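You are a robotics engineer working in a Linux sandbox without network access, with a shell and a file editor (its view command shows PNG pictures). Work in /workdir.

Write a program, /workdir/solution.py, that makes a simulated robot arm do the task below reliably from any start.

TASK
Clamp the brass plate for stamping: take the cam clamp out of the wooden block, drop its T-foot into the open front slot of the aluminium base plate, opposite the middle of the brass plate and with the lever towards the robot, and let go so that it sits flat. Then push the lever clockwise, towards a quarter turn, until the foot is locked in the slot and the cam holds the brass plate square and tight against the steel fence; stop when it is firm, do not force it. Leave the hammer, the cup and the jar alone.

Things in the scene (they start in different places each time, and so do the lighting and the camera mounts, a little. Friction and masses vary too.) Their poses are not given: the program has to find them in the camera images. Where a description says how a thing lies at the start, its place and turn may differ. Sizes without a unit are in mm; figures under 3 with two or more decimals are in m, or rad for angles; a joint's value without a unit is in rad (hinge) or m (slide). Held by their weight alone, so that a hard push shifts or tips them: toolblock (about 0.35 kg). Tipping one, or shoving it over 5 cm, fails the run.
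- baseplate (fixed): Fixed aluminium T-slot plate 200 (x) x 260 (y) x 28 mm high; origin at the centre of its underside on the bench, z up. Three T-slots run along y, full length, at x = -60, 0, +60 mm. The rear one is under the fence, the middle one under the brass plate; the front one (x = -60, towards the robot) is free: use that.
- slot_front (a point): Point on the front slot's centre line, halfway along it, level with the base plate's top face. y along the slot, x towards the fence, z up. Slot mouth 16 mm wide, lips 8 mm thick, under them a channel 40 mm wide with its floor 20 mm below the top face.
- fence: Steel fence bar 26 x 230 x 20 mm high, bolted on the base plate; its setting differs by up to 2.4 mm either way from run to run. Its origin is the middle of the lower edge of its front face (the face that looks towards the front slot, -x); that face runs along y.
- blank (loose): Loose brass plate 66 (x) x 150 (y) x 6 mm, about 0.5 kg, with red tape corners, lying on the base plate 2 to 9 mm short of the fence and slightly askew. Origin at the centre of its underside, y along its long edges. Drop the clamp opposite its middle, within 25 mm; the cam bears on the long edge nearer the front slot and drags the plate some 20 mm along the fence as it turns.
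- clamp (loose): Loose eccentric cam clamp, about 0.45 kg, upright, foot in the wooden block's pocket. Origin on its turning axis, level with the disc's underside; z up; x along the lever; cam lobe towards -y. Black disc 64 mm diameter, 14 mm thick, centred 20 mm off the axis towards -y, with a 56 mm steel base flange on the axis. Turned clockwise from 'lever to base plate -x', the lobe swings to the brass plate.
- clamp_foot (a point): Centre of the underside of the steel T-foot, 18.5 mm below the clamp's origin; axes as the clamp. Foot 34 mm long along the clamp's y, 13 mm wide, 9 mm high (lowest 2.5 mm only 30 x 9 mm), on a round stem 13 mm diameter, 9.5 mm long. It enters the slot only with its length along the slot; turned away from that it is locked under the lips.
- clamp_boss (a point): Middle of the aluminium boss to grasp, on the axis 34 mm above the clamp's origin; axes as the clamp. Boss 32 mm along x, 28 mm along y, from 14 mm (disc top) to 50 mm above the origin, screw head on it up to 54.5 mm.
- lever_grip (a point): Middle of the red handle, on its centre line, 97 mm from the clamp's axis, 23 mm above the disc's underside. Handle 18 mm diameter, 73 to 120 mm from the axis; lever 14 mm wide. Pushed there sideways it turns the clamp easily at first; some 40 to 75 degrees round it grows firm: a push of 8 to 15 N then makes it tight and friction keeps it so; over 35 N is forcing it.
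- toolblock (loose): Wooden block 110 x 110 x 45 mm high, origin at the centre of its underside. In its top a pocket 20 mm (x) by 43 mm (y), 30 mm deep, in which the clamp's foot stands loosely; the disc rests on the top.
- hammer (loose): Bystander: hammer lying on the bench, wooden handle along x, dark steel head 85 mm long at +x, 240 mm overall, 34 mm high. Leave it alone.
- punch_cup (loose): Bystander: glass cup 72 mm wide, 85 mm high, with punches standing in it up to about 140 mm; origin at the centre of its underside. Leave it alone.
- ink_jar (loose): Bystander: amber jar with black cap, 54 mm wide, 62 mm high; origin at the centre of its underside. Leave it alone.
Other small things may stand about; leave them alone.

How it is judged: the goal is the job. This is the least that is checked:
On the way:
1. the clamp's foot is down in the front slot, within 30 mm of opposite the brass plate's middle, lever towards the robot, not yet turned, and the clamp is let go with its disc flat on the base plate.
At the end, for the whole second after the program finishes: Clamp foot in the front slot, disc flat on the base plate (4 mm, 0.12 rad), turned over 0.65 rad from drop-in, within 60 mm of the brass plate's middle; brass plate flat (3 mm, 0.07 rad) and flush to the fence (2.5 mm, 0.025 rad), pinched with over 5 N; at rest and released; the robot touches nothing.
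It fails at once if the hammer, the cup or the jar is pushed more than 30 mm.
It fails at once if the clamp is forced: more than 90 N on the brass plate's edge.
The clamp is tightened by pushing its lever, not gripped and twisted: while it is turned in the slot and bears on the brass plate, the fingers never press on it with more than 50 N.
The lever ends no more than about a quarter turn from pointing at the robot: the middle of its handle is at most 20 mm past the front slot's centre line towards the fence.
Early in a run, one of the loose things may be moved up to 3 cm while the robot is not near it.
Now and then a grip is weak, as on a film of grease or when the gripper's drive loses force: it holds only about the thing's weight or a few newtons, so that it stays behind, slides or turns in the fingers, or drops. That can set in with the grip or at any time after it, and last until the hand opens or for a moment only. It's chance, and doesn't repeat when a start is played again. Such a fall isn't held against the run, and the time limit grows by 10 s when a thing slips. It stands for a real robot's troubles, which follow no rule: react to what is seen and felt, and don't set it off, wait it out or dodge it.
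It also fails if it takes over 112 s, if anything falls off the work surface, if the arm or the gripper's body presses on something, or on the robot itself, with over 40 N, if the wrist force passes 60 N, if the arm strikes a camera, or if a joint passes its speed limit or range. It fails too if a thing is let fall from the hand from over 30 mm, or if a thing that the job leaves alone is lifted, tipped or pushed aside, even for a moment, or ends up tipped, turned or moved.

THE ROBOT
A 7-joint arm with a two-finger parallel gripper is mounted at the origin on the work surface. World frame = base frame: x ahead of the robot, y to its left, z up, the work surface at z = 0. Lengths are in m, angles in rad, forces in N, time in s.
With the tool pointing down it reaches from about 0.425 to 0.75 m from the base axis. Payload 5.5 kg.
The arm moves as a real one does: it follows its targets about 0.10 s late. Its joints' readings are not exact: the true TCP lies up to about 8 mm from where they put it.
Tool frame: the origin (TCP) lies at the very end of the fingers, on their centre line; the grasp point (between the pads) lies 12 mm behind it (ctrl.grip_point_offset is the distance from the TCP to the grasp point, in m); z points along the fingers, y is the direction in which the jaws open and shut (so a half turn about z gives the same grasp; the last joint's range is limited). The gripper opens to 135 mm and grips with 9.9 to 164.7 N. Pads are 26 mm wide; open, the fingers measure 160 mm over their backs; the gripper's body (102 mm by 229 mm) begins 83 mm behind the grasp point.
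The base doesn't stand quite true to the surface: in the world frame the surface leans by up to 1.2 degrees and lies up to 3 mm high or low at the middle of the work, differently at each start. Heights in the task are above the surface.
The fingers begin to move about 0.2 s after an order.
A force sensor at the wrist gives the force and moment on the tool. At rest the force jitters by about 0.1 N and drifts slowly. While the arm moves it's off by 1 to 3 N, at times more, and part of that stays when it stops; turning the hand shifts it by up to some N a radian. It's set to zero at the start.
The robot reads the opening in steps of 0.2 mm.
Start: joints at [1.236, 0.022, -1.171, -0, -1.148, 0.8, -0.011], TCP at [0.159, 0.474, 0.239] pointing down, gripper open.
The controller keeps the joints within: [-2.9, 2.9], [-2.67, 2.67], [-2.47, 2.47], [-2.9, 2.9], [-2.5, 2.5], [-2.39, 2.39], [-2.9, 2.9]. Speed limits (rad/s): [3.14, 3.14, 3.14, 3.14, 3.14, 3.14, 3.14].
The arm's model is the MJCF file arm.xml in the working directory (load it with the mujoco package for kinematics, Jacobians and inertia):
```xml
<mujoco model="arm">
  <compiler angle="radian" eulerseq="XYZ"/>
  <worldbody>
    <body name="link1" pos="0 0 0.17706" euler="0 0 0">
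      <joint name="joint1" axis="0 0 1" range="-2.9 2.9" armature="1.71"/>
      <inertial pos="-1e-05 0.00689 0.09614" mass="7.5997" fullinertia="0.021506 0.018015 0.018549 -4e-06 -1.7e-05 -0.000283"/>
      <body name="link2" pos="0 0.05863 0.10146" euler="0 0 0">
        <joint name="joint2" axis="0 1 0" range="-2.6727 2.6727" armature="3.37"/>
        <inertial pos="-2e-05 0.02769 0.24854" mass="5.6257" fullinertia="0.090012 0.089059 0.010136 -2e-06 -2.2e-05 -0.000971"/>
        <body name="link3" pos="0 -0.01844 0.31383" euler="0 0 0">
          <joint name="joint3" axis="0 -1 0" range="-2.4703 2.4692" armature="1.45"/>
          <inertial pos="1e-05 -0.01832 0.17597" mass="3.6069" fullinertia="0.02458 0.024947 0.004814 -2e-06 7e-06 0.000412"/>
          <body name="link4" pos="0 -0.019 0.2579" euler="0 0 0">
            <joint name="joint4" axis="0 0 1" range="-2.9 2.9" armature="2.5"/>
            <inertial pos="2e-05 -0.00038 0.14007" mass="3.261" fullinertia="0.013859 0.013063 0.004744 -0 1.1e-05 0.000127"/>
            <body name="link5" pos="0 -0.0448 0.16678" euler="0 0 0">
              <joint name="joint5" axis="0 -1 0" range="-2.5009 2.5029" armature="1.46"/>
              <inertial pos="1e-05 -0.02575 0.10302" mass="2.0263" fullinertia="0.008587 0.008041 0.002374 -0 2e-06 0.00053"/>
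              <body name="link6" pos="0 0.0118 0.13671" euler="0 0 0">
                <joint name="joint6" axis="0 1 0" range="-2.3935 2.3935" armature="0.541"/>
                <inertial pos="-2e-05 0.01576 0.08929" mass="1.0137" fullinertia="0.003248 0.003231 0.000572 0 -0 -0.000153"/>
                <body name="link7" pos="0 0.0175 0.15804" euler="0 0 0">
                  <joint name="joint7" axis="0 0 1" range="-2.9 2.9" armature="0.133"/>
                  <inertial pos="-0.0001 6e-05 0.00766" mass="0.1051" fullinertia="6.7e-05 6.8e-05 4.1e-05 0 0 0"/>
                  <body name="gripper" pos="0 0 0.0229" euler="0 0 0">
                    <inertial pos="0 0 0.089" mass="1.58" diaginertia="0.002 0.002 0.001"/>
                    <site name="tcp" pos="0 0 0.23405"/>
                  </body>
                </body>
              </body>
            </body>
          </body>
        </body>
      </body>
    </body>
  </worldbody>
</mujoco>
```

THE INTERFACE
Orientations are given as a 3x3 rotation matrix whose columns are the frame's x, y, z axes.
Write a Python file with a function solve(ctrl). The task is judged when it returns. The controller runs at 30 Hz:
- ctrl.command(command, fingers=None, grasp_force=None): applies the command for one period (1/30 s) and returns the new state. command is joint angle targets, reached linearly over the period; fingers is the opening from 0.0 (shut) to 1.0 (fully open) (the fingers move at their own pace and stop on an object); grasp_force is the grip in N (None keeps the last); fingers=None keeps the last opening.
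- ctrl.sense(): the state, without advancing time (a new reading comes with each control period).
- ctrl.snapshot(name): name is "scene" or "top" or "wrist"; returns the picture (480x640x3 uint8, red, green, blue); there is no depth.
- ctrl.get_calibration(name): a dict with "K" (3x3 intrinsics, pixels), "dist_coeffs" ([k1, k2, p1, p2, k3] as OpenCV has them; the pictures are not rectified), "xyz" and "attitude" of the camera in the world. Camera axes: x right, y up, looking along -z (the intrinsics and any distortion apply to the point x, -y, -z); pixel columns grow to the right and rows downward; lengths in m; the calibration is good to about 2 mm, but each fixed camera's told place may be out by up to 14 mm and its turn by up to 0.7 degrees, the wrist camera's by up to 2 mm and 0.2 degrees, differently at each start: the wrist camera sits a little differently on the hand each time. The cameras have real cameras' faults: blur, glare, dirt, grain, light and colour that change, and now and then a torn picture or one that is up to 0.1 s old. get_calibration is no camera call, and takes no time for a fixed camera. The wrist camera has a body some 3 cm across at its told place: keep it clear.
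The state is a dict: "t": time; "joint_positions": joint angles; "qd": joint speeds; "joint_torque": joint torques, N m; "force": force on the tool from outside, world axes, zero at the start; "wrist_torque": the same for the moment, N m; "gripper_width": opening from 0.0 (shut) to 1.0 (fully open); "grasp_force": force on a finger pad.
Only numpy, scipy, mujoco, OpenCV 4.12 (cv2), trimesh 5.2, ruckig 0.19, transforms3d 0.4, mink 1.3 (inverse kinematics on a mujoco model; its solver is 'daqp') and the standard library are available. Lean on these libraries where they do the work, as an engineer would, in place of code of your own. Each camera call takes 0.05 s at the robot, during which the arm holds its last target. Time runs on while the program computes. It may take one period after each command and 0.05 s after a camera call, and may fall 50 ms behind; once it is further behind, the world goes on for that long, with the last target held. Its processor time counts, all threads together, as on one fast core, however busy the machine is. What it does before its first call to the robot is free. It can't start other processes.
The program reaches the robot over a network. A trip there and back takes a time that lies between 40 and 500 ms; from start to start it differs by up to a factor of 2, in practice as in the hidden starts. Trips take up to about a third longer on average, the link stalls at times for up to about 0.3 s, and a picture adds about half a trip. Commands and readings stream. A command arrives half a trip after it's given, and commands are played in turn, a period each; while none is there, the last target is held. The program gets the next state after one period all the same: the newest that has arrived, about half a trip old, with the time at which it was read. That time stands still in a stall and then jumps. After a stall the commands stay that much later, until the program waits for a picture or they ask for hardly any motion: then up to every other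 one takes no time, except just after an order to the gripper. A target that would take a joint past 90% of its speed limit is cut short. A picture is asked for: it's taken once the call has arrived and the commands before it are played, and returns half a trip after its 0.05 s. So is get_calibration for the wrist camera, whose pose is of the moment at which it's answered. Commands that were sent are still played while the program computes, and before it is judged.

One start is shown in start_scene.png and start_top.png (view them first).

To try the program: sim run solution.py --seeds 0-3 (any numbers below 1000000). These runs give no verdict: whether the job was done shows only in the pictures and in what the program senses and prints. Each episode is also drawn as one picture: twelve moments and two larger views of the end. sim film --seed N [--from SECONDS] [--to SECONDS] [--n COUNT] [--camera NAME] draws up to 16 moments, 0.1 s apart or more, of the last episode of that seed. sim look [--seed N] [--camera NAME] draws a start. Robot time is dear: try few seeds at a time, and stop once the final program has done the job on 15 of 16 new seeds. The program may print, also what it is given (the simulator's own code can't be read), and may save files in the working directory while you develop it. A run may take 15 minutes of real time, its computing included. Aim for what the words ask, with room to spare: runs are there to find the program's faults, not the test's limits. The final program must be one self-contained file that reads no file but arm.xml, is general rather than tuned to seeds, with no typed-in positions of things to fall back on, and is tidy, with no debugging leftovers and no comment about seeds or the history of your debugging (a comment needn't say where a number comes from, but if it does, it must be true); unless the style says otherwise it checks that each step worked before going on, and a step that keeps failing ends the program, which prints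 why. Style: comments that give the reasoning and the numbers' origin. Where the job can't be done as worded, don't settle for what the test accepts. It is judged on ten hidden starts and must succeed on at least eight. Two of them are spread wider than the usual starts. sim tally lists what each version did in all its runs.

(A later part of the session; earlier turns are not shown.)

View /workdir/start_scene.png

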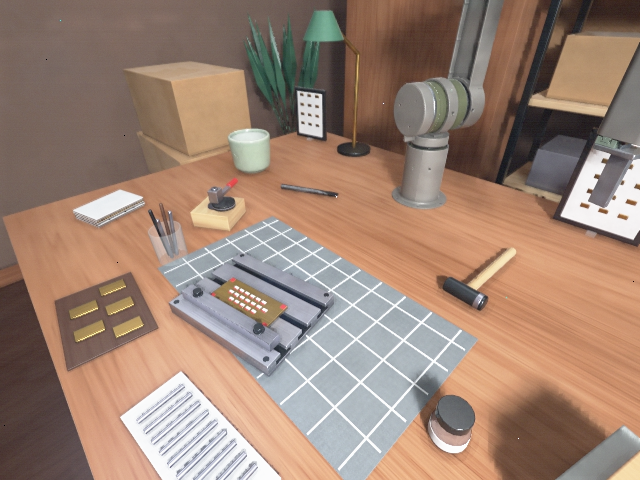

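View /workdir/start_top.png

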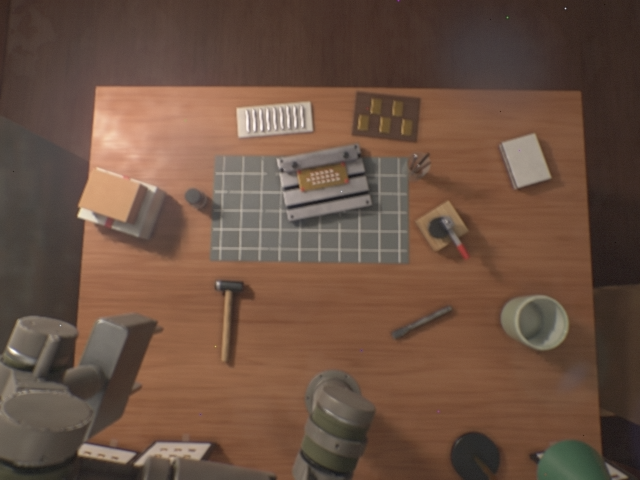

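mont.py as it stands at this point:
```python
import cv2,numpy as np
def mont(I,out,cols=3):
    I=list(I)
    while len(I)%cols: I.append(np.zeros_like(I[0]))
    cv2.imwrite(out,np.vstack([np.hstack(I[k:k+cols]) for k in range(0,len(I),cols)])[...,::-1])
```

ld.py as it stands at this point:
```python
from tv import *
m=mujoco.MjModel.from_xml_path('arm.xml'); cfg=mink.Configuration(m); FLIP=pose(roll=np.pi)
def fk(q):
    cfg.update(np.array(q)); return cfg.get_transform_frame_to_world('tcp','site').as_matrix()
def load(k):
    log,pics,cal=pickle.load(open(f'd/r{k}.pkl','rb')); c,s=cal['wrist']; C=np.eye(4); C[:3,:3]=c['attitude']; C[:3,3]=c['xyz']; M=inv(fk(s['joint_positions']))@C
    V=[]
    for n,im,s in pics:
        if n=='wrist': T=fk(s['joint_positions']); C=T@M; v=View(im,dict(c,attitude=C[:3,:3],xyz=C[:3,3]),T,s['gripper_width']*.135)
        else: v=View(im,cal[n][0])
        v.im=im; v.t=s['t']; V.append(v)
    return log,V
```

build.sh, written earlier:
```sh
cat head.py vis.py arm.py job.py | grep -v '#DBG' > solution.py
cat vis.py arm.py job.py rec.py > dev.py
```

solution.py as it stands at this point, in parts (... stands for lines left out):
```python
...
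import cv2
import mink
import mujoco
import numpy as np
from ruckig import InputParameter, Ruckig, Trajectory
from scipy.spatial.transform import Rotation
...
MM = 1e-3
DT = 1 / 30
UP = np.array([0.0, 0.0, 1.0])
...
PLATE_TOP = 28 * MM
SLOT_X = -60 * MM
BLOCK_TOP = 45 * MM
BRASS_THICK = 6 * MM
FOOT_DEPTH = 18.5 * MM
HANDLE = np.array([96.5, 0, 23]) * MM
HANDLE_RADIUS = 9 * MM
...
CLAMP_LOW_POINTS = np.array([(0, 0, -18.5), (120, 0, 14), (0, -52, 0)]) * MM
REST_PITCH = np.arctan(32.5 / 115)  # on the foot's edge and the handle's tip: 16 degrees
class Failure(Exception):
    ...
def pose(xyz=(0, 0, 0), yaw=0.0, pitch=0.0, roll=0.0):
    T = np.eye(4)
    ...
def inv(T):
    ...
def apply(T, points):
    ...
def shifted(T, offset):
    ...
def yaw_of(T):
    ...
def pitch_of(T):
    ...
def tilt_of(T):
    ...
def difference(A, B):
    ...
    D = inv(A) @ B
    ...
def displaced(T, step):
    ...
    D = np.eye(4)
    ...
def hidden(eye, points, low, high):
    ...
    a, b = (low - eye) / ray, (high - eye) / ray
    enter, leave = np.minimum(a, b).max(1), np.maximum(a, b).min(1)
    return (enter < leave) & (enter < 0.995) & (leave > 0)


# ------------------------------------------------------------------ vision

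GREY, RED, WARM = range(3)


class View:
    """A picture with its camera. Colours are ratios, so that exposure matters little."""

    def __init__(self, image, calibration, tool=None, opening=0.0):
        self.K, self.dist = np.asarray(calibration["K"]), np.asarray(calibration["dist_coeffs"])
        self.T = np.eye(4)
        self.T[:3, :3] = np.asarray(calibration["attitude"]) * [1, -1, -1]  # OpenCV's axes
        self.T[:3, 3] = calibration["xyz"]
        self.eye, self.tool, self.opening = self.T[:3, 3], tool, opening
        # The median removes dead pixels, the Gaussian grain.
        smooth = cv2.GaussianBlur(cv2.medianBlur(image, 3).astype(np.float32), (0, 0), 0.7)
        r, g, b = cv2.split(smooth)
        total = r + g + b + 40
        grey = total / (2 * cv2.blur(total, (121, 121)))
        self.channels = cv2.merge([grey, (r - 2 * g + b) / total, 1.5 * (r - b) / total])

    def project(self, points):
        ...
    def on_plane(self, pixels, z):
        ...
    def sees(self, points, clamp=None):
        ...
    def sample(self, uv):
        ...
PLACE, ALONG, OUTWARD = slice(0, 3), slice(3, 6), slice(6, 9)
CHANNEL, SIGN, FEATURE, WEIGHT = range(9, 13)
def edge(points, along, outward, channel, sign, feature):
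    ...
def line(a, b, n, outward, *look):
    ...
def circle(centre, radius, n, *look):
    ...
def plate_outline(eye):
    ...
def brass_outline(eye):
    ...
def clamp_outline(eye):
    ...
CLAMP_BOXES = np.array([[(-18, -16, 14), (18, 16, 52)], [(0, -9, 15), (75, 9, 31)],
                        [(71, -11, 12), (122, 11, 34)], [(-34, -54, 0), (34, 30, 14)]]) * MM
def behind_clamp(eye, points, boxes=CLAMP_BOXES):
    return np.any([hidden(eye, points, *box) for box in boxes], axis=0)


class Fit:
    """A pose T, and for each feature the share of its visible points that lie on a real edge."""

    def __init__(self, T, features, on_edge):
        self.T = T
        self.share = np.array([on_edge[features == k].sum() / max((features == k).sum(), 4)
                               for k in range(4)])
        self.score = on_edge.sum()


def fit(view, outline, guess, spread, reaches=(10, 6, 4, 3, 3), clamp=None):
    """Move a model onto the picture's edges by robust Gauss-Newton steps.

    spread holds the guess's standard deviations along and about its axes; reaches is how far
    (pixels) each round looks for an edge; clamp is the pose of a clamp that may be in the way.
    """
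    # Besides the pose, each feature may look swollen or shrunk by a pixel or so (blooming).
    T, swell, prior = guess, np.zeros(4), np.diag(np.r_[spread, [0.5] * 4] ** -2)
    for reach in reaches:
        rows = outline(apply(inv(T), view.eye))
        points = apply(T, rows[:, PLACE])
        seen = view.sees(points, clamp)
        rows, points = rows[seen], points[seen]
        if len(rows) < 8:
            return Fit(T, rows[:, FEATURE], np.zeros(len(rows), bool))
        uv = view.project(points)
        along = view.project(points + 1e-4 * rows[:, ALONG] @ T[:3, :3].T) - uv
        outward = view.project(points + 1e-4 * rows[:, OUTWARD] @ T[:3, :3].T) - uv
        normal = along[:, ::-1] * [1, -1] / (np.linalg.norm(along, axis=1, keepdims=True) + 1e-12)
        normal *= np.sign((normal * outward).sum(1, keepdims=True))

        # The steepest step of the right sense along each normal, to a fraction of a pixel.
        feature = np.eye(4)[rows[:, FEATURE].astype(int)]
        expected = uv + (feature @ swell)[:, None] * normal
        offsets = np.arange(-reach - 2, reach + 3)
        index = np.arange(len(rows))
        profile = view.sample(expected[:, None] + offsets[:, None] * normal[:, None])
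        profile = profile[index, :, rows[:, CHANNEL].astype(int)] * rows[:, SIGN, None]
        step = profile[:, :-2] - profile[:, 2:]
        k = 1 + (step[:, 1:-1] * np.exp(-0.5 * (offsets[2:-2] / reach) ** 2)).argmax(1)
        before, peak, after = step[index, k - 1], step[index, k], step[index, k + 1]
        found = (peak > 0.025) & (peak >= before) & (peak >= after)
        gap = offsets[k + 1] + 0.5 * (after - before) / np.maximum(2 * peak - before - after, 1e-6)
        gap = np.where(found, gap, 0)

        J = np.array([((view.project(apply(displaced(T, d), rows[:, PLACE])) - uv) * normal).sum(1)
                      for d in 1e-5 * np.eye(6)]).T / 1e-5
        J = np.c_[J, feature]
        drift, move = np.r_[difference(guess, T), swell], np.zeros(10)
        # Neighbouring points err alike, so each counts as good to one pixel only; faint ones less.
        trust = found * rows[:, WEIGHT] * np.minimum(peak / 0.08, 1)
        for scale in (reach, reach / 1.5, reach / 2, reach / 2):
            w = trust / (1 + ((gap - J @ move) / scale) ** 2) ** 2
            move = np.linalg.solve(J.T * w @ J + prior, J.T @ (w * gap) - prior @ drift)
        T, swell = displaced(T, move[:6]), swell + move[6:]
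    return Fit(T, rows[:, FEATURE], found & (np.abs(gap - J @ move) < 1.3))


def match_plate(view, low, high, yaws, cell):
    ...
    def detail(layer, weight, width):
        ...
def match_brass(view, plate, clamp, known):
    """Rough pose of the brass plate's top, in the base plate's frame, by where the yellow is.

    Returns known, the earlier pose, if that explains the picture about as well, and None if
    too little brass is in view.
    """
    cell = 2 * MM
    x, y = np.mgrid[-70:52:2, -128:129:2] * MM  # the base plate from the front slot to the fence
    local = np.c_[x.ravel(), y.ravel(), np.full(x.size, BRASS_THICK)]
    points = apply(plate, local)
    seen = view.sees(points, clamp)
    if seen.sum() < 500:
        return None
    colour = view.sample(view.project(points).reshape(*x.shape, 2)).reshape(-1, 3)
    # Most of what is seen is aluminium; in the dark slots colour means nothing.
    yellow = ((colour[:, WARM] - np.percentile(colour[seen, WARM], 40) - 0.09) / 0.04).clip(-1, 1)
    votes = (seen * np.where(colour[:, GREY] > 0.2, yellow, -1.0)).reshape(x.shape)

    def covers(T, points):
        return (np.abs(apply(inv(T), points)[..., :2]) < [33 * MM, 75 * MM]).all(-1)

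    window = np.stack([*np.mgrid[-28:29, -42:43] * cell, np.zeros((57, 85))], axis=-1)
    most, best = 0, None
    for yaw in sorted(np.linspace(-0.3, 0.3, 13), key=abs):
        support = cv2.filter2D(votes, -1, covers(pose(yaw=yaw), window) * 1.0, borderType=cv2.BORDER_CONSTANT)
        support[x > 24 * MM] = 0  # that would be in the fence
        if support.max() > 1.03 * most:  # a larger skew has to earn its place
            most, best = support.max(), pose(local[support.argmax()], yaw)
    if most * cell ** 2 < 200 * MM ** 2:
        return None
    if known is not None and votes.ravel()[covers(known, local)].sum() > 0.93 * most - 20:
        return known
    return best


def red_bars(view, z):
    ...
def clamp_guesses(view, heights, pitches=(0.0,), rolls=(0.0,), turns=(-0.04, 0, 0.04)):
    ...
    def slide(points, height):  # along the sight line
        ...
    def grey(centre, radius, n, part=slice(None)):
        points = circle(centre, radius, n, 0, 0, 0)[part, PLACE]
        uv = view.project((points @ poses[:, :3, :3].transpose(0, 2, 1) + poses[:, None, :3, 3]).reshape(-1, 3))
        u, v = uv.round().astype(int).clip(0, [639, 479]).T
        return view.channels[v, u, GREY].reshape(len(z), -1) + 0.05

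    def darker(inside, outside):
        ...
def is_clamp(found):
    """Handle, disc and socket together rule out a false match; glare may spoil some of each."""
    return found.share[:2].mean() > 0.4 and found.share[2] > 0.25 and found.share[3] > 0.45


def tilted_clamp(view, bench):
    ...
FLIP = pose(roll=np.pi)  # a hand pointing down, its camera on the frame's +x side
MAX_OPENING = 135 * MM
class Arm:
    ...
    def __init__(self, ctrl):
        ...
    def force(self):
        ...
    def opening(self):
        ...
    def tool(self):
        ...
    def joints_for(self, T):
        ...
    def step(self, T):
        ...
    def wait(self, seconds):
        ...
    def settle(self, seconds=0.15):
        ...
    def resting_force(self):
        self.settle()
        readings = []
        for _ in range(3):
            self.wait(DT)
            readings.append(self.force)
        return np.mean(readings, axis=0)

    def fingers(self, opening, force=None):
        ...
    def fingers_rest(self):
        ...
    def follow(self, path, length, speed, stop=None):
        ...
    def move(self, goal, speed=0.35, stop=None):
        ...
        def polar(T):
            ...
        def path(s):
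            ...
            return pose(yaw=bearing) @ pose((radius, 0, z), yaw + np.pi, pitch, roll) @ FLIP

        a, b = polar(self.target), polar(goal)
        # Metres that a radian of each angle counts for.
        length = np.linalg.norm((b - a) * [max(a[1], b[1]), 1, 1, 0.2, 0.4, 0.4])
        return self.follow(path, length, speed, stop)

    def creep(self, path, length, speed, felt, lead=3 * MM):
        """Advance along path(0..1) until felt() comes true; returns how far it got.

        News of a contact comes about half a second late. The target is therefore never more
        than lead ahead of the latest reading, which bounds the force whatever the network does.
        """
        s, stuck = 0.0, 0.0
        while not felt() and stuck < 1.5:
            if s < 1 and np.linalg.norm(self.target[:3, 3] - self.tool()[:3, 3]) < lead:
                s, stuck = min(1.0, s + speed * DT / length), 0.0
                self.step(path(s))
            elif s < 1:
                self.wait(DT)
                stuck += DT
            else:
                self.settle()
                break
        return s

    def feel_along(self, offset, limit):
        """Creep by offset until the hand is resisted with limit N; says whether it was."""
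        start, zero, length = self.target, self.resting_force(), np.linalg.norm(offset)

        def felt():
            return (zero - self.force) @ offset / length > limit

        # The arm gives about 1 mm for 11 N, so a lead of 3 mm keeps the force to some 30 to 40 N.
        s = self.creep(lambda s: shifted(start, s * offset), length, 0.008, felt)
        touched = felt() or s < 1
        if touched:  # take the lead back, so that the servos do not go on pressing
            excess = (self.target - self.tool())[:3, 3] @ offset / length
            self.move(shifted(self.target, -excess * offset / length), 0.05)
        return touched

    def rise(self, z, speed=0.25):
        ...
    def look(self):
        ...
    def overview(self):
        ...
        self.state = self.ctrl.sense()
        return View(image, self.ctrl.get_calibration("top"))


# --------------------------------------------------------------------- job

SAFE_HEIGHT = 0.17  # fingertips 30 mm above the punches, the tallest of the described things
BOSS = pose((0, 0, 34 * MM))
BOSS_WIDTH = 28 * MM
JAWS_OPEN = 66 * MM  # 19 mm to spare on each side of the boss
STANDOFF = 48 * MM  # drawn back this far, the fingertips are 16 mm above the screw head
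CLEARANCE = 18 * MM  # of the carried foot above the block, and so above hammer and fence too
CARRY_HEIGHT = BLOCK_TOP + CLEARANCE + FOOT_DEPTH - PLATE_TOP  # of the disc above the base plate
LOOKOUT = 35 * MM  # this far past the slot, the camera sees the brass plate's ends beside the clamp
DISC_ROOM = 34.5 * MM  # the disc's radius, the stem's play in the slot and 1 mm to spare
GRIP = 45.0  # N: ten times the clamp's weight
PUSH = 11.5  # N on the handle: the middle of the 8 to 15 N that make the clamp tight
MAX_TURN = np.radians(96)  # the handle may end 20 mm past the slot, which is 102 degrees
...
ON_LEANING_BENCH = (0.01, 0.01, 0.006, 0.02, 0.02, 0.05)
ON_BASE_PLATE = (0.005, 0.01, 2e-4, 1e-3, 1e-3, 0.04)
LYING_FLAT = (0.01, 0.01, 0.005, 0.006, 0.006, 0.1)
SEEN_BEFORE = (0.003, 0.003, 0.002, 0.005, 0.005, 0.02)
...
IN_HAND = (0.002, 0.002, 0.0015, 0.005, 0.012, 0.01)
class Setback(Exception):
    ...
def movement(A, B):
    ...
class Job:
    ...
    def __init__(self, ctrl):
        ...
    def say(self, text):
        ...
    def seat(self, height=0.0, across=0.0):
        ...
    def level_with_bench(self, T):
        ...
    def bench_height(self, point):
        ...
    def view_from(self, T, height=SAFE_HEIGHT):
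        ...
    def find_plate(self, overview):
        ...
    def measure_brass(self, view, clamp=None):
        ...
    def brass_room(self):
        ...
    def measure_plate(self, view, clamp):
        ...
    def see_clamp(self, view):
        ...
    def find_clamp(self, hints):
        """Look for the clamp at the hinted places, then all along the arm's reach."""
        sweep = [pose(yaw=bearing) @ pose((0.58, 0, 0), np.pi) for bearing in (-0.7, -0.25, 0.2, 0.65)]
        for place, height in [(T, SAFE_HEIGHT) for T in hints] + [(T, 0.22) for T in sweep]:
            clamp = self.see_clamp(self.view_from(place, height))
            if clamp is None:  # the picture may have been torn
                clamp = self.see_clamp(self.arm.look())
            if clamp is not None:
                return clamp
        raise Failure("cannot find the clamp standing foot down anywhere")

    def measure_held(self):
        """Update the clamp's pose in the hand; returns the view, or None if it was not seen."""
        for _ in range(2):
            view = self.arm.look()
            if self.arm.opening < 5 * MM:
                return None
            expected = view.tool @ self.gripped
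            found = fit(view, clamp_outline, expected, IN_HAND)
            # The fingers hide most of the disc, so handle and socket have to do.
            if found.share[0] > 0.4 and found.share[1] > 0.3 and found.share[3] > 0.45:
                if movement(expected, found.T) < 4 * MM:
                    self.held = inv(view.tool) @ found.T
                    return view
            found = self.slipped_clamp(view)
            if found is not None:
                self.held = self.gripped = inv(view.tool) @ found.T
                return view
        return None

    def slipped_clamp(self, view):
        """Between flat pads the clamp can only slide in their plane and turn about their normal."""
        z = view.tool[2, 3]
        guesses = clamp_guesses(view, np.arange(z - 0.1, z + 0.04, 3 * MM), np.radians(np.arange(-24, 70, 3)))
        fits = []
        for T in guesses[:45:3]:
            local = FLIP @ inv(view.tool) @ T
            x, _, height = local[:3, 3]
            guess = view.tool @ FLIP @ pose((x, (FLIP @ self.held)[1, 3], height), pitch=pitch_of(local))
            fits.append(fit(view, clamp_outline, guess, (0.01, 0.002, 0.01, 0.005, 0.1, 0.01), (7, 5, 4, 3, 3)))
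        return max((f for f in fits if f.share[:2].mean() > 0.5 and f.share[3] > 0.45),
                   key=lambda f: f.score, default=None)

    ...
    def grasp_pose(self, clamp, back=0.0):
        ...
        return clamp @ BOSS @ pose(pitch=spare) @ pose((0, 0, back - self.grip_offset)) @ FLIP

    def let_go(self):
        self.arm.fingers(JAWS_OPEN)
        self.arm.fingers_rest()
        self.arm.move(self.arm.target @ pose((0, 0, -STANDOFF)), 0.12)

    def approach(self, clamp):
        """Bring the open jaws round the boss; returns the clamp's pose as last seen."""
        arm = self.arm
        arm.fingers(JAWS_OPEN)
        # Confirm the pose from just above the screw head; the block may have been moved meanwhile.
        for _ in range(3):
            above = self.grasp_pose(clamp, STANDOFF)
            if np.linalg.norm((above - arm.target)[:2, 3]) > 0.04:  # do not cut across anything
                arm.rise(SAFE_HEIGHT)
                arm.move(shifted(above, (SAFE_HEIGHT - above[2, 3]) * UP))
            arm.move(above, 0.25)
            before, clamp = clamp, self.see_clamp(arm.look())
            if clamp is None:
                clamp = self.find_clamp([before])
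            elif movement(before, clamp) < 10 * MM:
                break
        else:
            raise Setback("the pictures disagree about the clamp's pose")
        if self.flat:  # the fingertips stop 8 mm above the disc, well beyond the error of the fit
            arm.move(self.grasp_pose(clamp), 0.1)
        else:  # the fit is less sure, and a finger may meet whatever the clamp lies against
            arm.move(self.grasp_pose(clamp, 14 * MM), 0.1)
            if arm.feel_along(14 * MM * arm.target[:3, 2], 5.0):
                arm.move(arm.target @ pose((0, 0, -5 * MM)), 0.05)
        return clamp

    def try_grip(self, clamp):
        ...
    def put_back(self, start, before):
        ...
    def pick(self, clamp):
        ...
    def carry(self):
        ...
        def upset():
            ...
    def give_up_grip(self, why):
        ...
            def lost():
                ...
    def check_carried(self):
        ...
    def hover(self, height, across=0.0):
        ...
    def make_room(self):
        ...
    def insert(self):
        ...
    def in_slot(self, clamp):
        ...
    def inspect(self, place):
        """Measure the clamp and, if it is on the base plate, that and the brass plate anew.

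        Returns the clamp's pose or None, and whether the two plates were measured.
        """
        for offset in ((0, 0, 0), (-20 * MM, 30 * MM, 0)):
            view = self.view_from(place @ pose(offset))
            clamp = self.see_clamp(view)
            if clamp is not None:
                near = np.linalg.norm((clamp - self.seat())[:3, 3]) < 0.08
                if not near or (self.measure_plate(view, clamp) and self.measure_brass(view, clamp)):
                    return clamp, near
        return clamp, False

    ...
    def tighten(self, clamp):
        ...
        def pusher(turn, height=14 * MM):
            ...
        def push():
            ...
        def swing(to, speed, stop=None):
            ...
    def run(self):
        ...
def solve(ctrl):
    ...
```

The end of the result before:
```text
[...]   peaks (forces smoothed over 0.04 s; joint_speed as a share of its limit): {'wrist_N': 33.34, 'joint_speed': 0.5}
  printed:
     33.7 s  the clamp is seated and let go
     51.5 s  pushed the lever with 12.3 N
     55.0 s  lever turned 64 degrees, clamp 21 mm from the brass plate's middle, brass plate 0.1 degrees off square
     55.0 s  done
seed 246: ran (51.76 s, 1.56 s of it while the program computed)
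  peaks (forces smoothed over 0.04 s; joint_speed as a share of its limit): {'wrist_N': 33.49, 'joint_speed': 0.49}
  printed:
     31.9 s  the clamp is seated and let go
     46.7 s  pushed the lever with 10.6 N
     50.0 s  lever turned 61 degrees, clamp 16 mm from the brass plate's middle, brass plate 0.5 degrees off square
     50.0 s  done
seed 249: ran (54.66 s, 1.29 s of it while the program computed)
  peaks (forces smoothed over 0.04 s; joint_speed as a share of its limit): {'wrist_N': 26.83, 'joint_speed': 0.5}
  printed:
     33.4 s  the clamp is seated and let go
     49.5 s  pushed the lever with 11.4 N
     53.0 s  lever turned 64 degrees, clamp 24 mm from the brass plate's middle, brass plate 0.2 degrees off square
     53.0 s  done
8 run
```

```bash
cd /workdir; python - <<'E'
s=open('arm.py').read()
s=s.replace("felt, lead=3 * MM):","felt, lead):")
s=s.replace("""        # The arm gives about 1 mm for 11 N, so a lead of 3 mm keeps the force to some 30 to 40 N.
        s = self.creep(lambda s: shifted(start, s * offset), length, 0.008, felt)""","""        # At 0.6 m from its base the arm gives about 1 mm for 11 N, and closer in it is stiffer.
        # This lead keeps the force near 30 N, half the wrist's limit.
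        lead = 3 * MM * np.clip(np.hypot(start[0, 3], start[1, 3]) / 0.65, 0.6, 1.0)
        s = self.creep(lambda s: shifted(start, s * offset), length, 0.008, felt, lead)""")
open('arm.py','w').write(s)
E
sh build.sh; md5sum solution.py; sim run solution.py --seeds 212 | grep -v drawn;  sim run solution.py --seeds 300-307 | grep -v drawn
```

```text
c958676d604e95fa76a59df077a76d94  solution.py
seed 212: ran (56.75 s, 1.55 s of it while the program computed)
  peaks (forces smoothed over 0.04 s; joint_speed as a share of its limit): {'wrist_N': 23.47, 'joint_speed': 0.36}
  printed:
     38.0 s  the clamp is seated and let go
     51.4 s  pushed the lever with 10.3 N
     55.0 s  lever turned 48 degrees, clamp 11 mm from the brass plate's middle, brass plate 0.1 degrees off square
     55.0 s  done
1 run
seed 300: ran (63.97 s, 1.27 s of it while the program computed)
  peaks (forces smoothed over 0.04 s; joint_speed as a share of its limit): {'wrist_N': 24.93, 'joint_speed': 0.47}
  printed:
     32.9 s  the clamp is seated and let go
     58.9 s  pushed the lever with 11.4 N
     62.3 s  lever turned 61 degrees, clamp 10 mm from the brass plate's middle, brass plate 0.0 degrees off square
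     62.3 s  done
seed 301: ran (57.38 s, 1.15 s of it while the program computed)
  peaks (forces smoothed over 0.04 s; joint_speed as a share of its limit): {'wrist_N': 31.44, 'joint_speed': 0.49}
  printed:
     35.9 s  the clamp is seated and let go
     52.1 s  pushed the lever with 11.2 N
     55.7 s  lever turned 64 degrees, clamp 22 mm from the brass plate's middle, brass plate 0.2 degrees off square
     55.7 s  done
seed 302: ran (51.83 s, 1.11 s of it while the program computed)
  peaks (forces smoothed over 0.04 s; joint_speed as a share of its limit): {'wrist_N': 25.22, 'joint_speed': 0.41}
  printed:
     33.6 s  the clamp is seated and let go
     46.9 s  pushed the lever with 12.8 N
     50.2 s  lever turned 48 degrees, clamp 9 mm from the brass plate's middle, brass plate 0.0 degrees off square
     50.2 s  done
seed 303: ran (53.45 s, 1.46 s of it while the program computed)
  peaks (forces smoothed over 0.04 s; joint_speed as a share of its limit): {'wrist_N': 22.84, 'joint_speed': 0.49}
  printed:
     32.6 s  the clamp is seated and let go
     48.3 s  pushed the lever with 11.5 N
     51.7 s  lever turned 62 degrees, clamp 19 mm from the brass plate's middle, brass plate 0.2 degrees off square
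     51.7 s  done
seed 304: ran (47.7 s, 1.18 s of it while the program computed)
  peaks (forces smoothed over 0.04 s; joint_speed as a share of its limit): {'wrist_N': 29.34, 'joint_speed': 0.37}
  printed:
     31.1 s  the clamp is seated and let go
     43.0 s  pushed the lever with 11.1 N
     46.1 s  lever turned 48 degrees, clamp 8 mm from the brass plate's middle, brass plate 0.1 degrees off square
     46.1 s  done
seed 305: ran (49.79 s, 1.06 s of it while the program computed)
  peaks (forces smoothed over 0.04 s; joint_speed as a share of its limit): {'wrist_N': 23.0, 'joint_speed': 0.36}
  printed:
     31.9 s  the clamp is seated and let go
     44.9 s  pushed the lever with 11.5 N
     48.2 s  lever turned 46 degrees, clamp 7 mm from the brass plate's middle, brass plate 0.0 degrees off square
     48.2 s  done
seed 306: ran (50.79 s, 1.49 s of it while the program computed)
  peaks (forces smoothed over 0.04 s; joint_speed as a share of its limit): {'wrist_N': 26.88, 'joint_speed': 0.48}
  printed:
     31.1 s  the clamp is seated and let go
     45.8 s  pushed the lever with 10.7 N
     49.2 s  lever turned 66 degrees, clamp 23 mm from the brass plate's middle, brass plate 0.2 degrees off square
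     49.2 s  done
seed 307: ran (47.39 s, 1.3 s of it while the program computed)
  peaks (forces smoothed over 0.04 s; joint_speed as a share of its limit): {'wrist_N': 23.54, 'joint_speed': 0.38}
  printed:
     30.1 s  the clamp is seated and let go
     42.6 s  pushed the lever with 10.2 N
     45.8 s  lever turned 49 degrees, clamp 12 mm from the brass plate's middle, brass plate 0.1 degrees off square
     45.8 s  done
8 run
```

```bash
cd /workdir; sim run solution.py --seeds 308-315 | grep -v drawn; python -c "
import cv2,glob,os;from mont import *
I=[]
for s in range(300,316):
    f=max(glob.glob(f'pics/film_*_{s}.png'),key=os.path.getmtime); a=cv2.imread(f)[675:1010,70:530,::-1].copy(); cv2.putText(a,str(s),(3,25),0,.8,(0,255,255),2); I.append(a)
mont(I,'m.png',4)"; sim tally | tail -8
```

View /workdir/m.png

```text
seed 308: ran (47.42 s, 1.97 s of it while the program computed)
  peaks (forces smoothed over 0.04 s; joint_speed as a share of its limit): {'wrist_N': 29.63, 'joint_speed': 0.4}
  printed:
     30.4 s  the clamp is seated and let go
     42.4 s  pushed the lever with 11.3 N
     45.6 s  lever turned 49 degrees, clamp 7 mm from the brass plate's middle, brass plate 0.3 degrees off square
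     45.6 s  done
seed 309: ran (55.08 s, 1.34 s of it while the program computed)
  peaks (forces smoothed over 0.04 s; joint_speed as a share of its limit): {'wrist_N': 29.1, 'joint_speed': 0.41}
  printed:
     35.1 s  the clamp is seated and let go
     50.0 s  pushed the lever with 11.4 N
     53.4 s  lever turned 49 degrees, clamp 15 mm from the brass plate's middle, brass plate 0.1 degrees off square
     53.4 s  done
seed 310: ran (60.47 s, 1.21 s of it while the program computed)
  peaks (forces smoothed over 0.04 s; joint_speed as a share of its limit): {'wrist_N': 24.83, 'joint_speed': 0.41}
  printed:
     13.0 s  the jaws press with only 14 N
     41.1 s  the clamp is seated and let go
     55.4 s  pushed the lever with 10.8 N
     58.8 s  lever turned 49 degrees, clamp 6 mm from the brass plate's middle, brass plate 0.0 degrees off square
     58.8 s  done
seed 311: ran (52.46 s, 1.5 s of it while the program computed)
  peaks (forces smoothed over 0.04 s; joint_speed as a share of its limit): {'wrist_N': 23.32, 'joint_speed': 0.37}
  printed:
     34.7 s  the clamp is seated and let go
     47.5 s  pushed the lever with 11.4 N
     50.8 s  lever turned 47 degrees, clamp 7 mm from the brass plate's middle, brass plate 0.4 degrees off square
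     50.8 s  done
seed 312: ran (49.56 s, 1.26 s of it while the program computed)
  peaks (forces smoothed over 0.04 s; joint_speed as a share of its limit): {'wrist_N': 27.8, 'joint_speed': 0.49}
  printed:
     31.8 s  the clamp is seated and let go
     44.6 s  pushed the lever with 11.7 N
     47.9 s  lever turned 55 degrees, clamp 22 mm from the brass plate's middle, brass plate 0.1 degrees off square
     47.9 s  done
seed 313: ran (49.47 s, 1.53 s of it while the program computed)
  peaks (forces smoothed over 0.04 s; joint_speed as a share of its limit): {'wrist_N': 21.96, 'joint_speed': 0.48}
  printed:
     31.6 s  the clamp is seated and let go
     44.6 s  pushed the lever with 11.7 N
     47.9 s  lever turned 57 degrees, clamp 11 mm from the brass plate's middle, brass plate 0.0 degrees off square
     47.9 s  done
seed 314: stopped at 112.01 s: out of time (112.01 s, 12.13 s of it while the program computed)
  peaks (forces smoothed over 0.04 s; joint_speed as a share of its limit): {'wrist_N': 2.44, 'joint_speed': 0.45}
  printed:
     41.0 s  the pictures disagree about the clamp's pose
     43.1 s  the clamp is not seated: fetching it again
     71.2 s  the pictures disagree about the clamp's pose
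     73.3 s  the clamp is not seated: fetching it again
    101.7 s  the pictures disagree about the clamp's pose
    103.8 s  the clamp is not seated: fetching it again
seed 315: ran (51.56 s, 1.54 s of it while the program computed)
  peaks (forces smoothed over 0.04 s; joint_speed as a share of its limit): {'wrist_N': 21.91, 'joint_speed': 0.5}
  printed:
     32.7 s  the clamp is seated and let go
     46.6 s  pushed the lever with 11.9 N
     49.9 s  lever turned 67 degrees, clamp 16 mm from the brass plate's middle, brass plate 0.2 degrees off square
     49.9 s  done
8 run
version 8, devA.py: 2 runs, on seeds 14-15; peak wrist force 30 N, highest fall 2 mm, largest shift of a thing to be left alone 0 mm
version 9, devB.py: 2 runs, on seeds 16-17; peak wrist force 42 N, highest fall 0 mm, largest shift of a thing to be left alone 0 mm
version 10, devC.py: 1 runs, on seeds 18; peak wrist force 40 N, highest fall 0 mm, largest shift of a thing to be left alone 0 mm
version 11, devA.py: 2 runs, on seeds 19-20; peak wrist force 36 N, highest fall 0 mm, largest shift of a thing to be left alone 0 mm
version 12, solution.py: 8 runs, on seeds 100-107; peak wrist force 40 N, highest fall 0 mm, largest shift of a thing to be left alone 0 mm
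version 13, dev.py: 2 runs, on seeds 103,106; peak wrist force 37 N, highest fall 0 mm, largest shift of a thing to be left alone 0 mm
version 14, solution.py: 8 runs, on seeds 212,219,223,230,237,239,246,249; peak wrist force 46 N, highest fall 0 mm, largest shift of a thing to be left alone 0 mm
version 15, solution.py as it stands: 17 runs, on seeds 212,300-315; peak wrist force 31 N, highest fall 0 mm, largest shift of a thing to be left alone 0 mm
```

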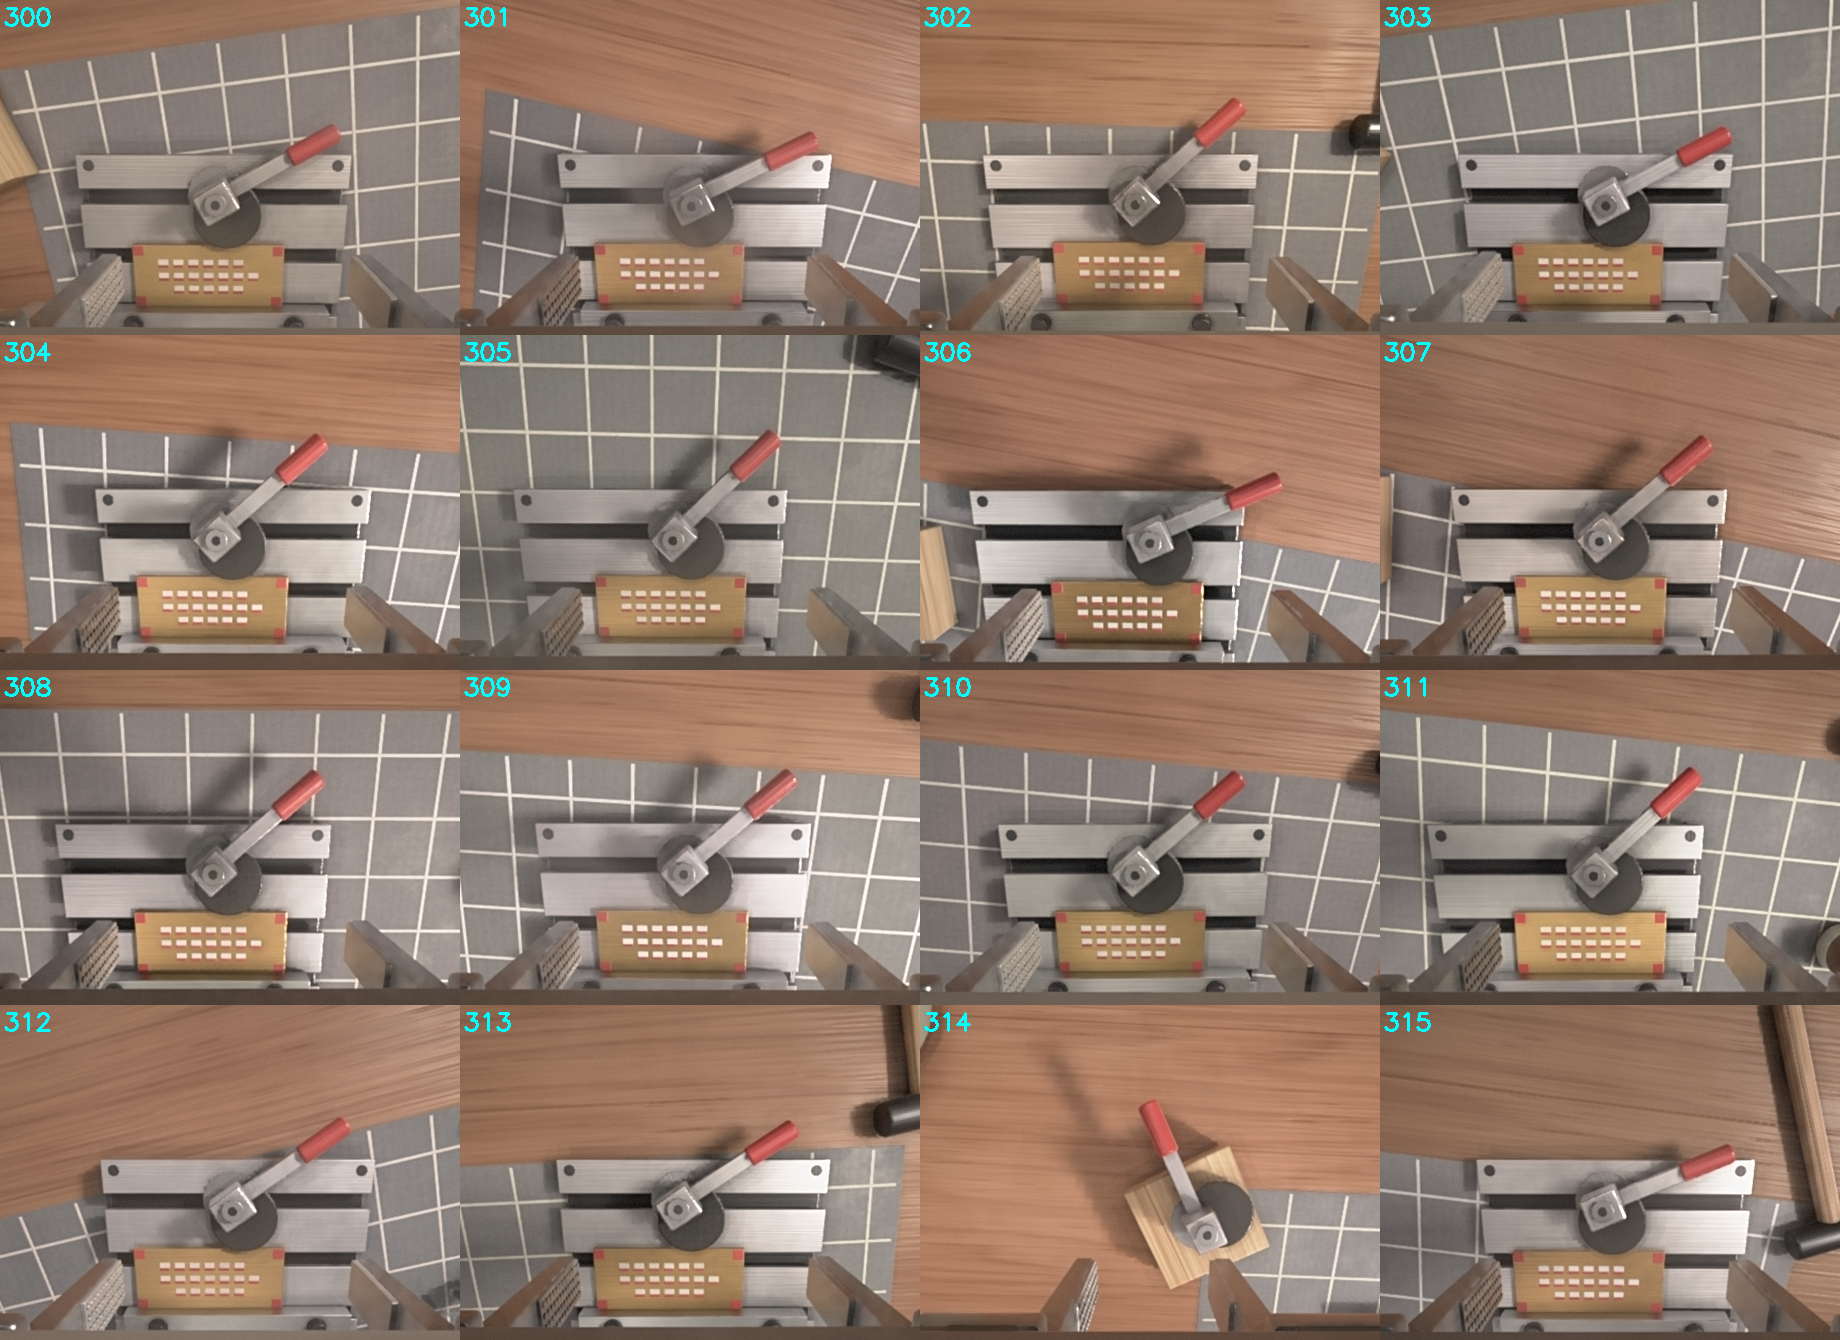

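```bash
cd /workdir; (cat dev.py; echo '
_ap=Job.approach
def ap(self,c):
    try: return _ap(self,c)
    except Setback as e: raise Failure(str(e))
Job.approach=ap') > devA.py; sim run devA.py --seeds 314 > o.txt; sed 's/array//g' o.txt | cut -c1-220; k=$(grep -o 'rec [0-9]*' o.txt | cut -d' ' -f2); python -c "
from ld import *
V=load($k)[1]; mont([v.im for v in V[1:7]],'m.png')"
```

View /workdir/m.png

```text
seed 314: ran (43.88 s, 3.98 s of it while the program computed)
  peaks (forces smoothed over 0.04 s; joint_speed as a share of its limit): {'wrist_N': 1.99, 'joint_speed': 0.45}
  printed:
            plate [656.5  84.   30.4] [ 1.8 -0.6 -0.5] [0.896 0.5   0.688 0.5  ]
            plate [656.2  85.4  30.9] [ 2.  -0.3 -0.4] [0.938 0.979 0.65  0.458]
            brass [ 14. -16.   6.] [0. 0. 0.] [ 12.8 -13.8   6. ] [ 1.1 -0.   0. ] [0.85  0.5   0.667 0.   ]
            flat None tilted None
            flat None tilted None
            flat ('[ 444.4 -248.3   44.8] [-152.3    0.1    0.5]', ([1.   , 1.   , 0.741, 1.   ])) tilted None
            flat None tilted None
            flat None tilted None
            flat None tilted None
            flat ('[ 444.2 -248.3   45. ] [-152.3    0.1    0.5]', ([0.958, 0.917, 0.741, 1.   ])) tilted None
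            flat None tilted None
            flat None tilted None
            flat None tilted None
            flat ('[ 444.3 -248.3   44.8] [-152.3    0.1    0.5]', ([0.917, 1.   , 0.778, 1.   ])) tilted None
            flat None tilted None
            flat None tilted None
            flat None tilted None
            flat ('[ 444.4 -248.2   44.7] [-152.3    0.1    0.5]', ([1.   , 1.   , 0.815, 1.   ])) tilted None
     41.8 s  giving up: the pictures disagree about the clamp's pose
    rec 13219
seed 314 drawn, picture: /workdir/pics/film_64_314.png
1 run
```

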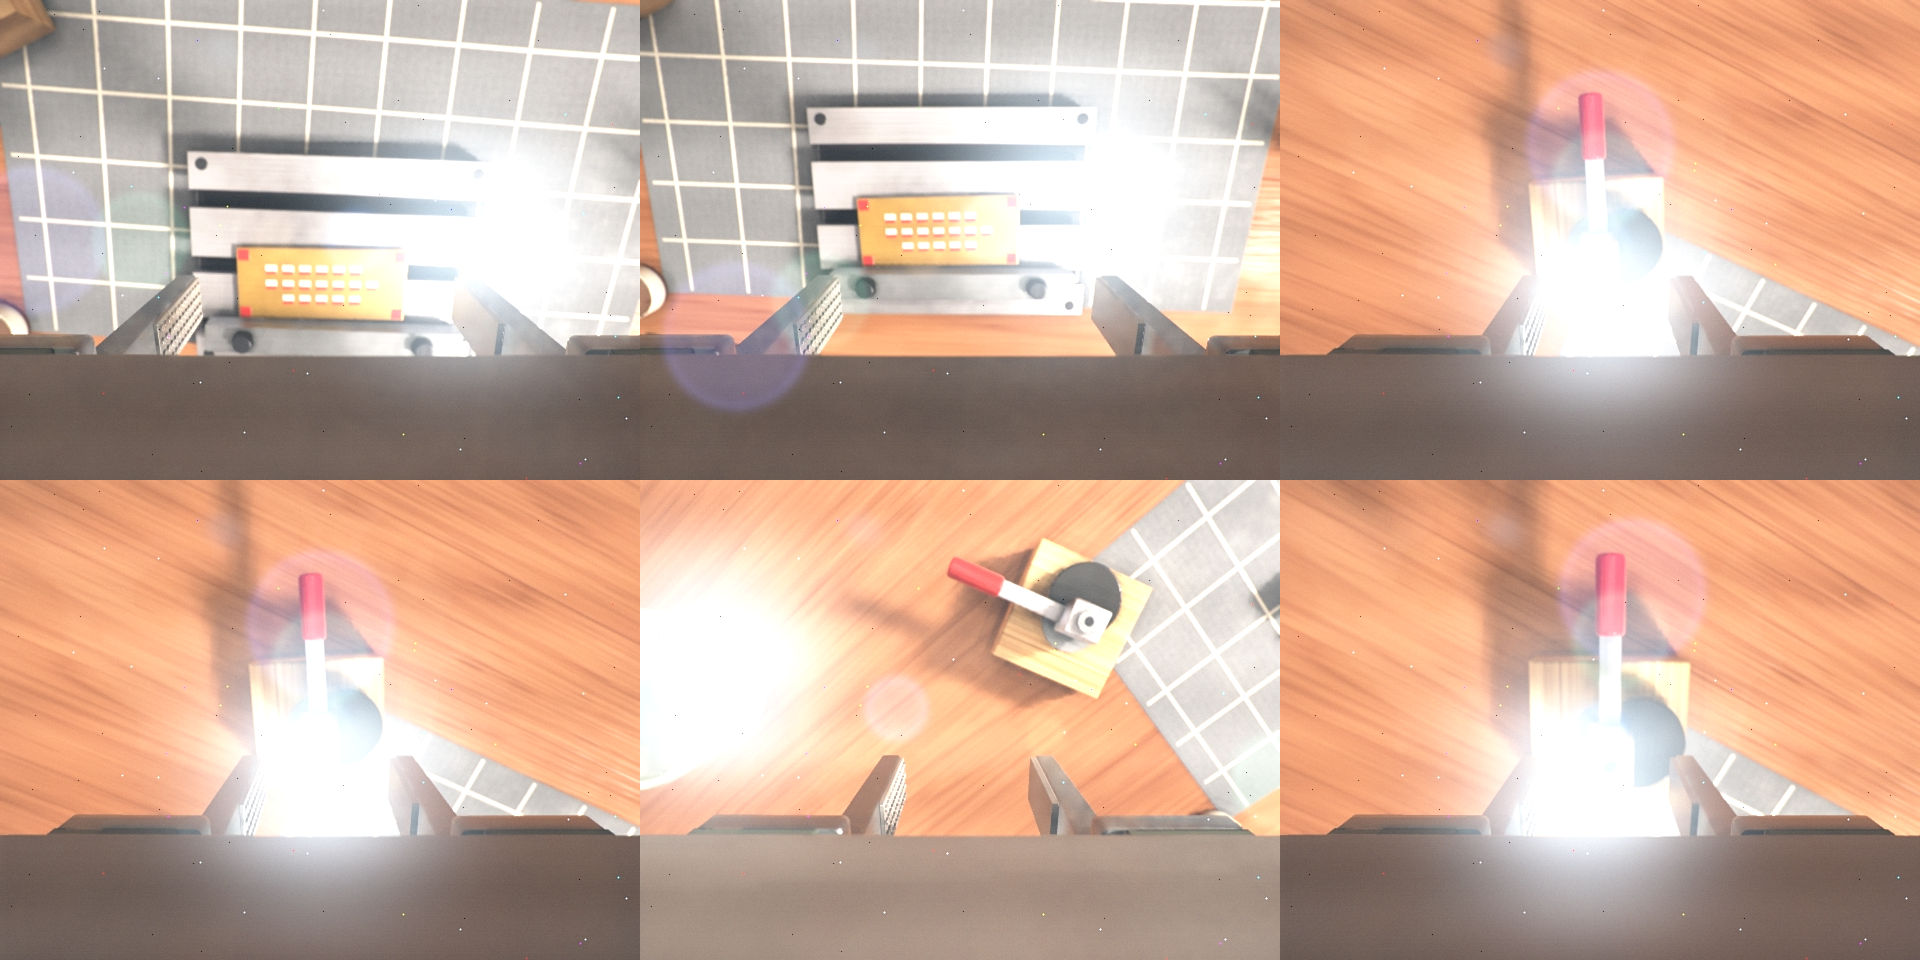

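```bash
cd /workdir; cp solution.py sol_v15.py; python - <<'E'
s=open('vis.py').read()
s=s.replace("GREY, RED, WARM = range(3)","GREY, RED, WARM, GLARE = range(4)")
s=s.replace("        self.channels = cv2.merge([grey, (r - 2 * g + b) / total, 1.5 * (r - b) / total])","""        # Where all within 4 pixels is nearly white, no edge can be expected to show.
        glare = (cv2.erode(r + g + b, np.ones((9, 9))) > 3 * 210).astype(np.float32)
        self.channels = cv2.merge([grey, (r - 2 * g + b) / total, 1.5 * (r - b) / total, glare])""")
s=s.replace(".reshape(-1, 3)\n    # Most",".reshape(x.size, -1)\n    # Most")
a=s.index("    def __init__(self, T, features, on_edge)"); b=s.index("def fit(")
s=s[:a]+'''    def __init__(self, T, features, on_edge, in_glare):
        def shares(flags):
            return np.array([flags[features == k].sum() / max((features == k).sum(), 4) for k in range(4)])

        self.T, self.score = T, on_edge.sum()
        self.share = shares(on_edge)
        self.allowed = shares(on_edge | in_glare)  # the same, with glare given the benefit of the doubt


'''+s[b:]
s=s.replace("np.zeros(len(rows), bool))","*np.zeros((2, len(rows)), bool))")
s=s.replace("found & (np.abs(gap - J @ move) < 1.3))","found & (np.abs(gap - J @ move) < 1.3), in_glare)")
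s=s.replace("        profile = profile[index, :,","        in_glare = profile[:, reach + 2, GLARE] > 0.5\n        profile = profile[index, :,")
s=s.replace('''; glare may spoil some of each."""
    return found.share[:2].mean() > 0.4 and found.share[2] > 0.25 and found.share[3] > 0.45''','''; glare may blot out the socket."""
    return found.share[:2].mean() > 0.4 and found.share[2] > 0.25 and found.allowed[3] > 0.45''')
open('vis.py','w').write(s)
s=open('job.py').read()
s=s.replace("if found.share[0] > 0.4 and found.share[1] > 0.3 and found.share[3] > 0.45:","if found.allowed[0] > 0.4 and found.allowed[1] > 0.3 and found.allowed[3] > 0.45:")
s=s.replace("f.share[:2].mean() > 0.5 and f.share[3] > 0.45","f.share[:2].mean() > 0.5 and f.allowed[3] > 0.45")
s=s.replace("""        for place, height in [(T, SAFE_HEIGHT) for T in hints] + [(T, 0.22) for T in sweep]:
            clamp = self.see_clamp(self.view_from(place, height))
            if clamp is None:  # the picture may have been torn
                clamp = self.see_clamp(self.arm.look())
""","""        near = [T @ shift for T in hints for shift in (pose(), ASIDE)]
        for place, height in [(T, SAFE_HEIGHT) for T in near] + [(T, 0.22) for T in sweep]:
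            clamp = self.see_clamp(self.view_from(place, height))
""")
s=s.replace("""        for offset in ((0, 0, 0), (-20 * MM, 30 * MM, 0)):
            view = self.view_from(place @ pose(offset))""","""        for shift in (pose(), ASIDE, inv(ASIDE)):
            view = self.view_from(place @ shift)""")
s=s.replace("BOSS = pose(","ASIDE = pose((0, 70 * MM, 0))  # seen from there, glare lies some 15 degrees elsewhere\nBOSS = pose(")
s=s.replace("""            before, clamp = clamp, self.see_clamp(arm.look())
            if clamp is None:
                clamp = self.find_clamp([before])
            elif movement(before, clamp) < 10 * MM:
                break
""","""            before, clamp = clamp, self.see_clamp(arm.look())
            close_look = clamp is not None
            if not close_look:  # a second view that agrees with the first will have to do
                clamp = self.find_clamp([before @ ASIDE])
            if movement(before, clamp) < 10 * MM:
                break
""").replace("""        for _ in range(3):
            above = self.grasp_pose(clamp, STANDOFF)
            if np.linalg.norm((above - arm.target)[:2, 3]) > 0.04:  # do not cut across anything
                arm.rise(SAFE_HEIGHT)
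                arm.move(shifted(above, (SAFE_HEIGHT - above[2, 3]) * UP))
            arm.move(above, 0.25)
""","""        for _ in range(3):
            self.stand_off(clamp)
""").replace("""        if self.flat:  # the fingertips""","""        if not close_look:
            self.stand_off(clamp)
        if self.flat and close_look:  # the fingertips""")
s=s.replace("    def approach(self","""    def stand_off(self, clamp):
        above = self.grasp_pose(clamp, STANDOFF)
        if np.linalg.norm((above - self.arm.target)[:2, 3]) > 0.04:  # do not cut across anything
            self.arm.rise(SAFE_HEIGHT)
            self.arm.move(shifted(above, (SAFE_HEIGHT - above[2, 3]) * UP))
        self.arm.move(above, 0.25)

    def approach(self""")
open('job.py','w').write(s)
E
sh build.sh; python -m pyflakes solution.py; cat > t9.py <<'E'
import ld,glob,pickle,numpy as np,solution as S,sol_v15 as O,copy
from ld import desc
np.set_printoptions(precision=1,suppress=True)
n=0
for fn in sorted(glob.glob('d/r*.pkl')):
    k=fn[3:-4]; log,V=ld.load(k); v=V[1]
    R=S.match_plate(V[0],(0.35, -0.5), (0.85, 0.5), np.radians(np.arange(-60, 61, 4)), .005); R=S.match_plate(v,R[:2,3]-.05,R[:2,3]+.05,S.yaw_of(R)+np.radians(np.arange(-6,7,2)),.003)
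    P=max((S.fit(v,S.plate_outline,R@S.pose((0,y,0)),S.ON_LEANING_BENCH) for y in np.arange(-56,57,8)*.001),key=lambda f:f.score).T
    assert S.match_brass(v,P,None,None) is not None
    for w in V[1:14]:
        if w.opening<.05: continue
        r=[]
        for M in (O,S):
            j=M.Job.__new__(M.Job); j.plate=P; r.append(j.see_clamp(w))
        n+=1
        if (r[0] is None)!=(r[1] is None) or (r[0] is not None and S.movement(*r)>.002): print(k,round(w.t,1),[None if x is None else desc(x) for x in r])
print(n)
E
python t9.py
```

```text
13219 9.9 [None, '[ 444.3 -247.    38.3] [-151.9    0.3    0.7]']
13219 11.1 [None, '[ 444.7 -247.1   43. ] [-152.2    0.3    0.7]']
13219 17.0 [None, '[ 444.4 -246.6   43.6] [-152.1    0.3    0.7]']
13219 19.3 [None, '[ 443.7 -247.4   39.3] [-152.1    0.3    0.7]']
13219 20.7 [None, '[ 444.6 -246.9   43. ] [-152.1    0.3    0.7]']
13219 26.5 [None, '[ 444.3 -246.5   42.8] [-151.9    0.3    0.7]']
13219 28.9 [None, '[ 444.7 -246.3   42.7] [-152.1    0.3    0.7]']
13219 30.3 [None, '[ 444.5 -246.6   39.8] [-151.9    0.3    0.7]']
82084 32.4 ['[335.4 127.4  18.9] [176.2  15.7  -1. ]', '[331.5 127.2  24.1] [175.3   0.7  -0.5]']
138
```

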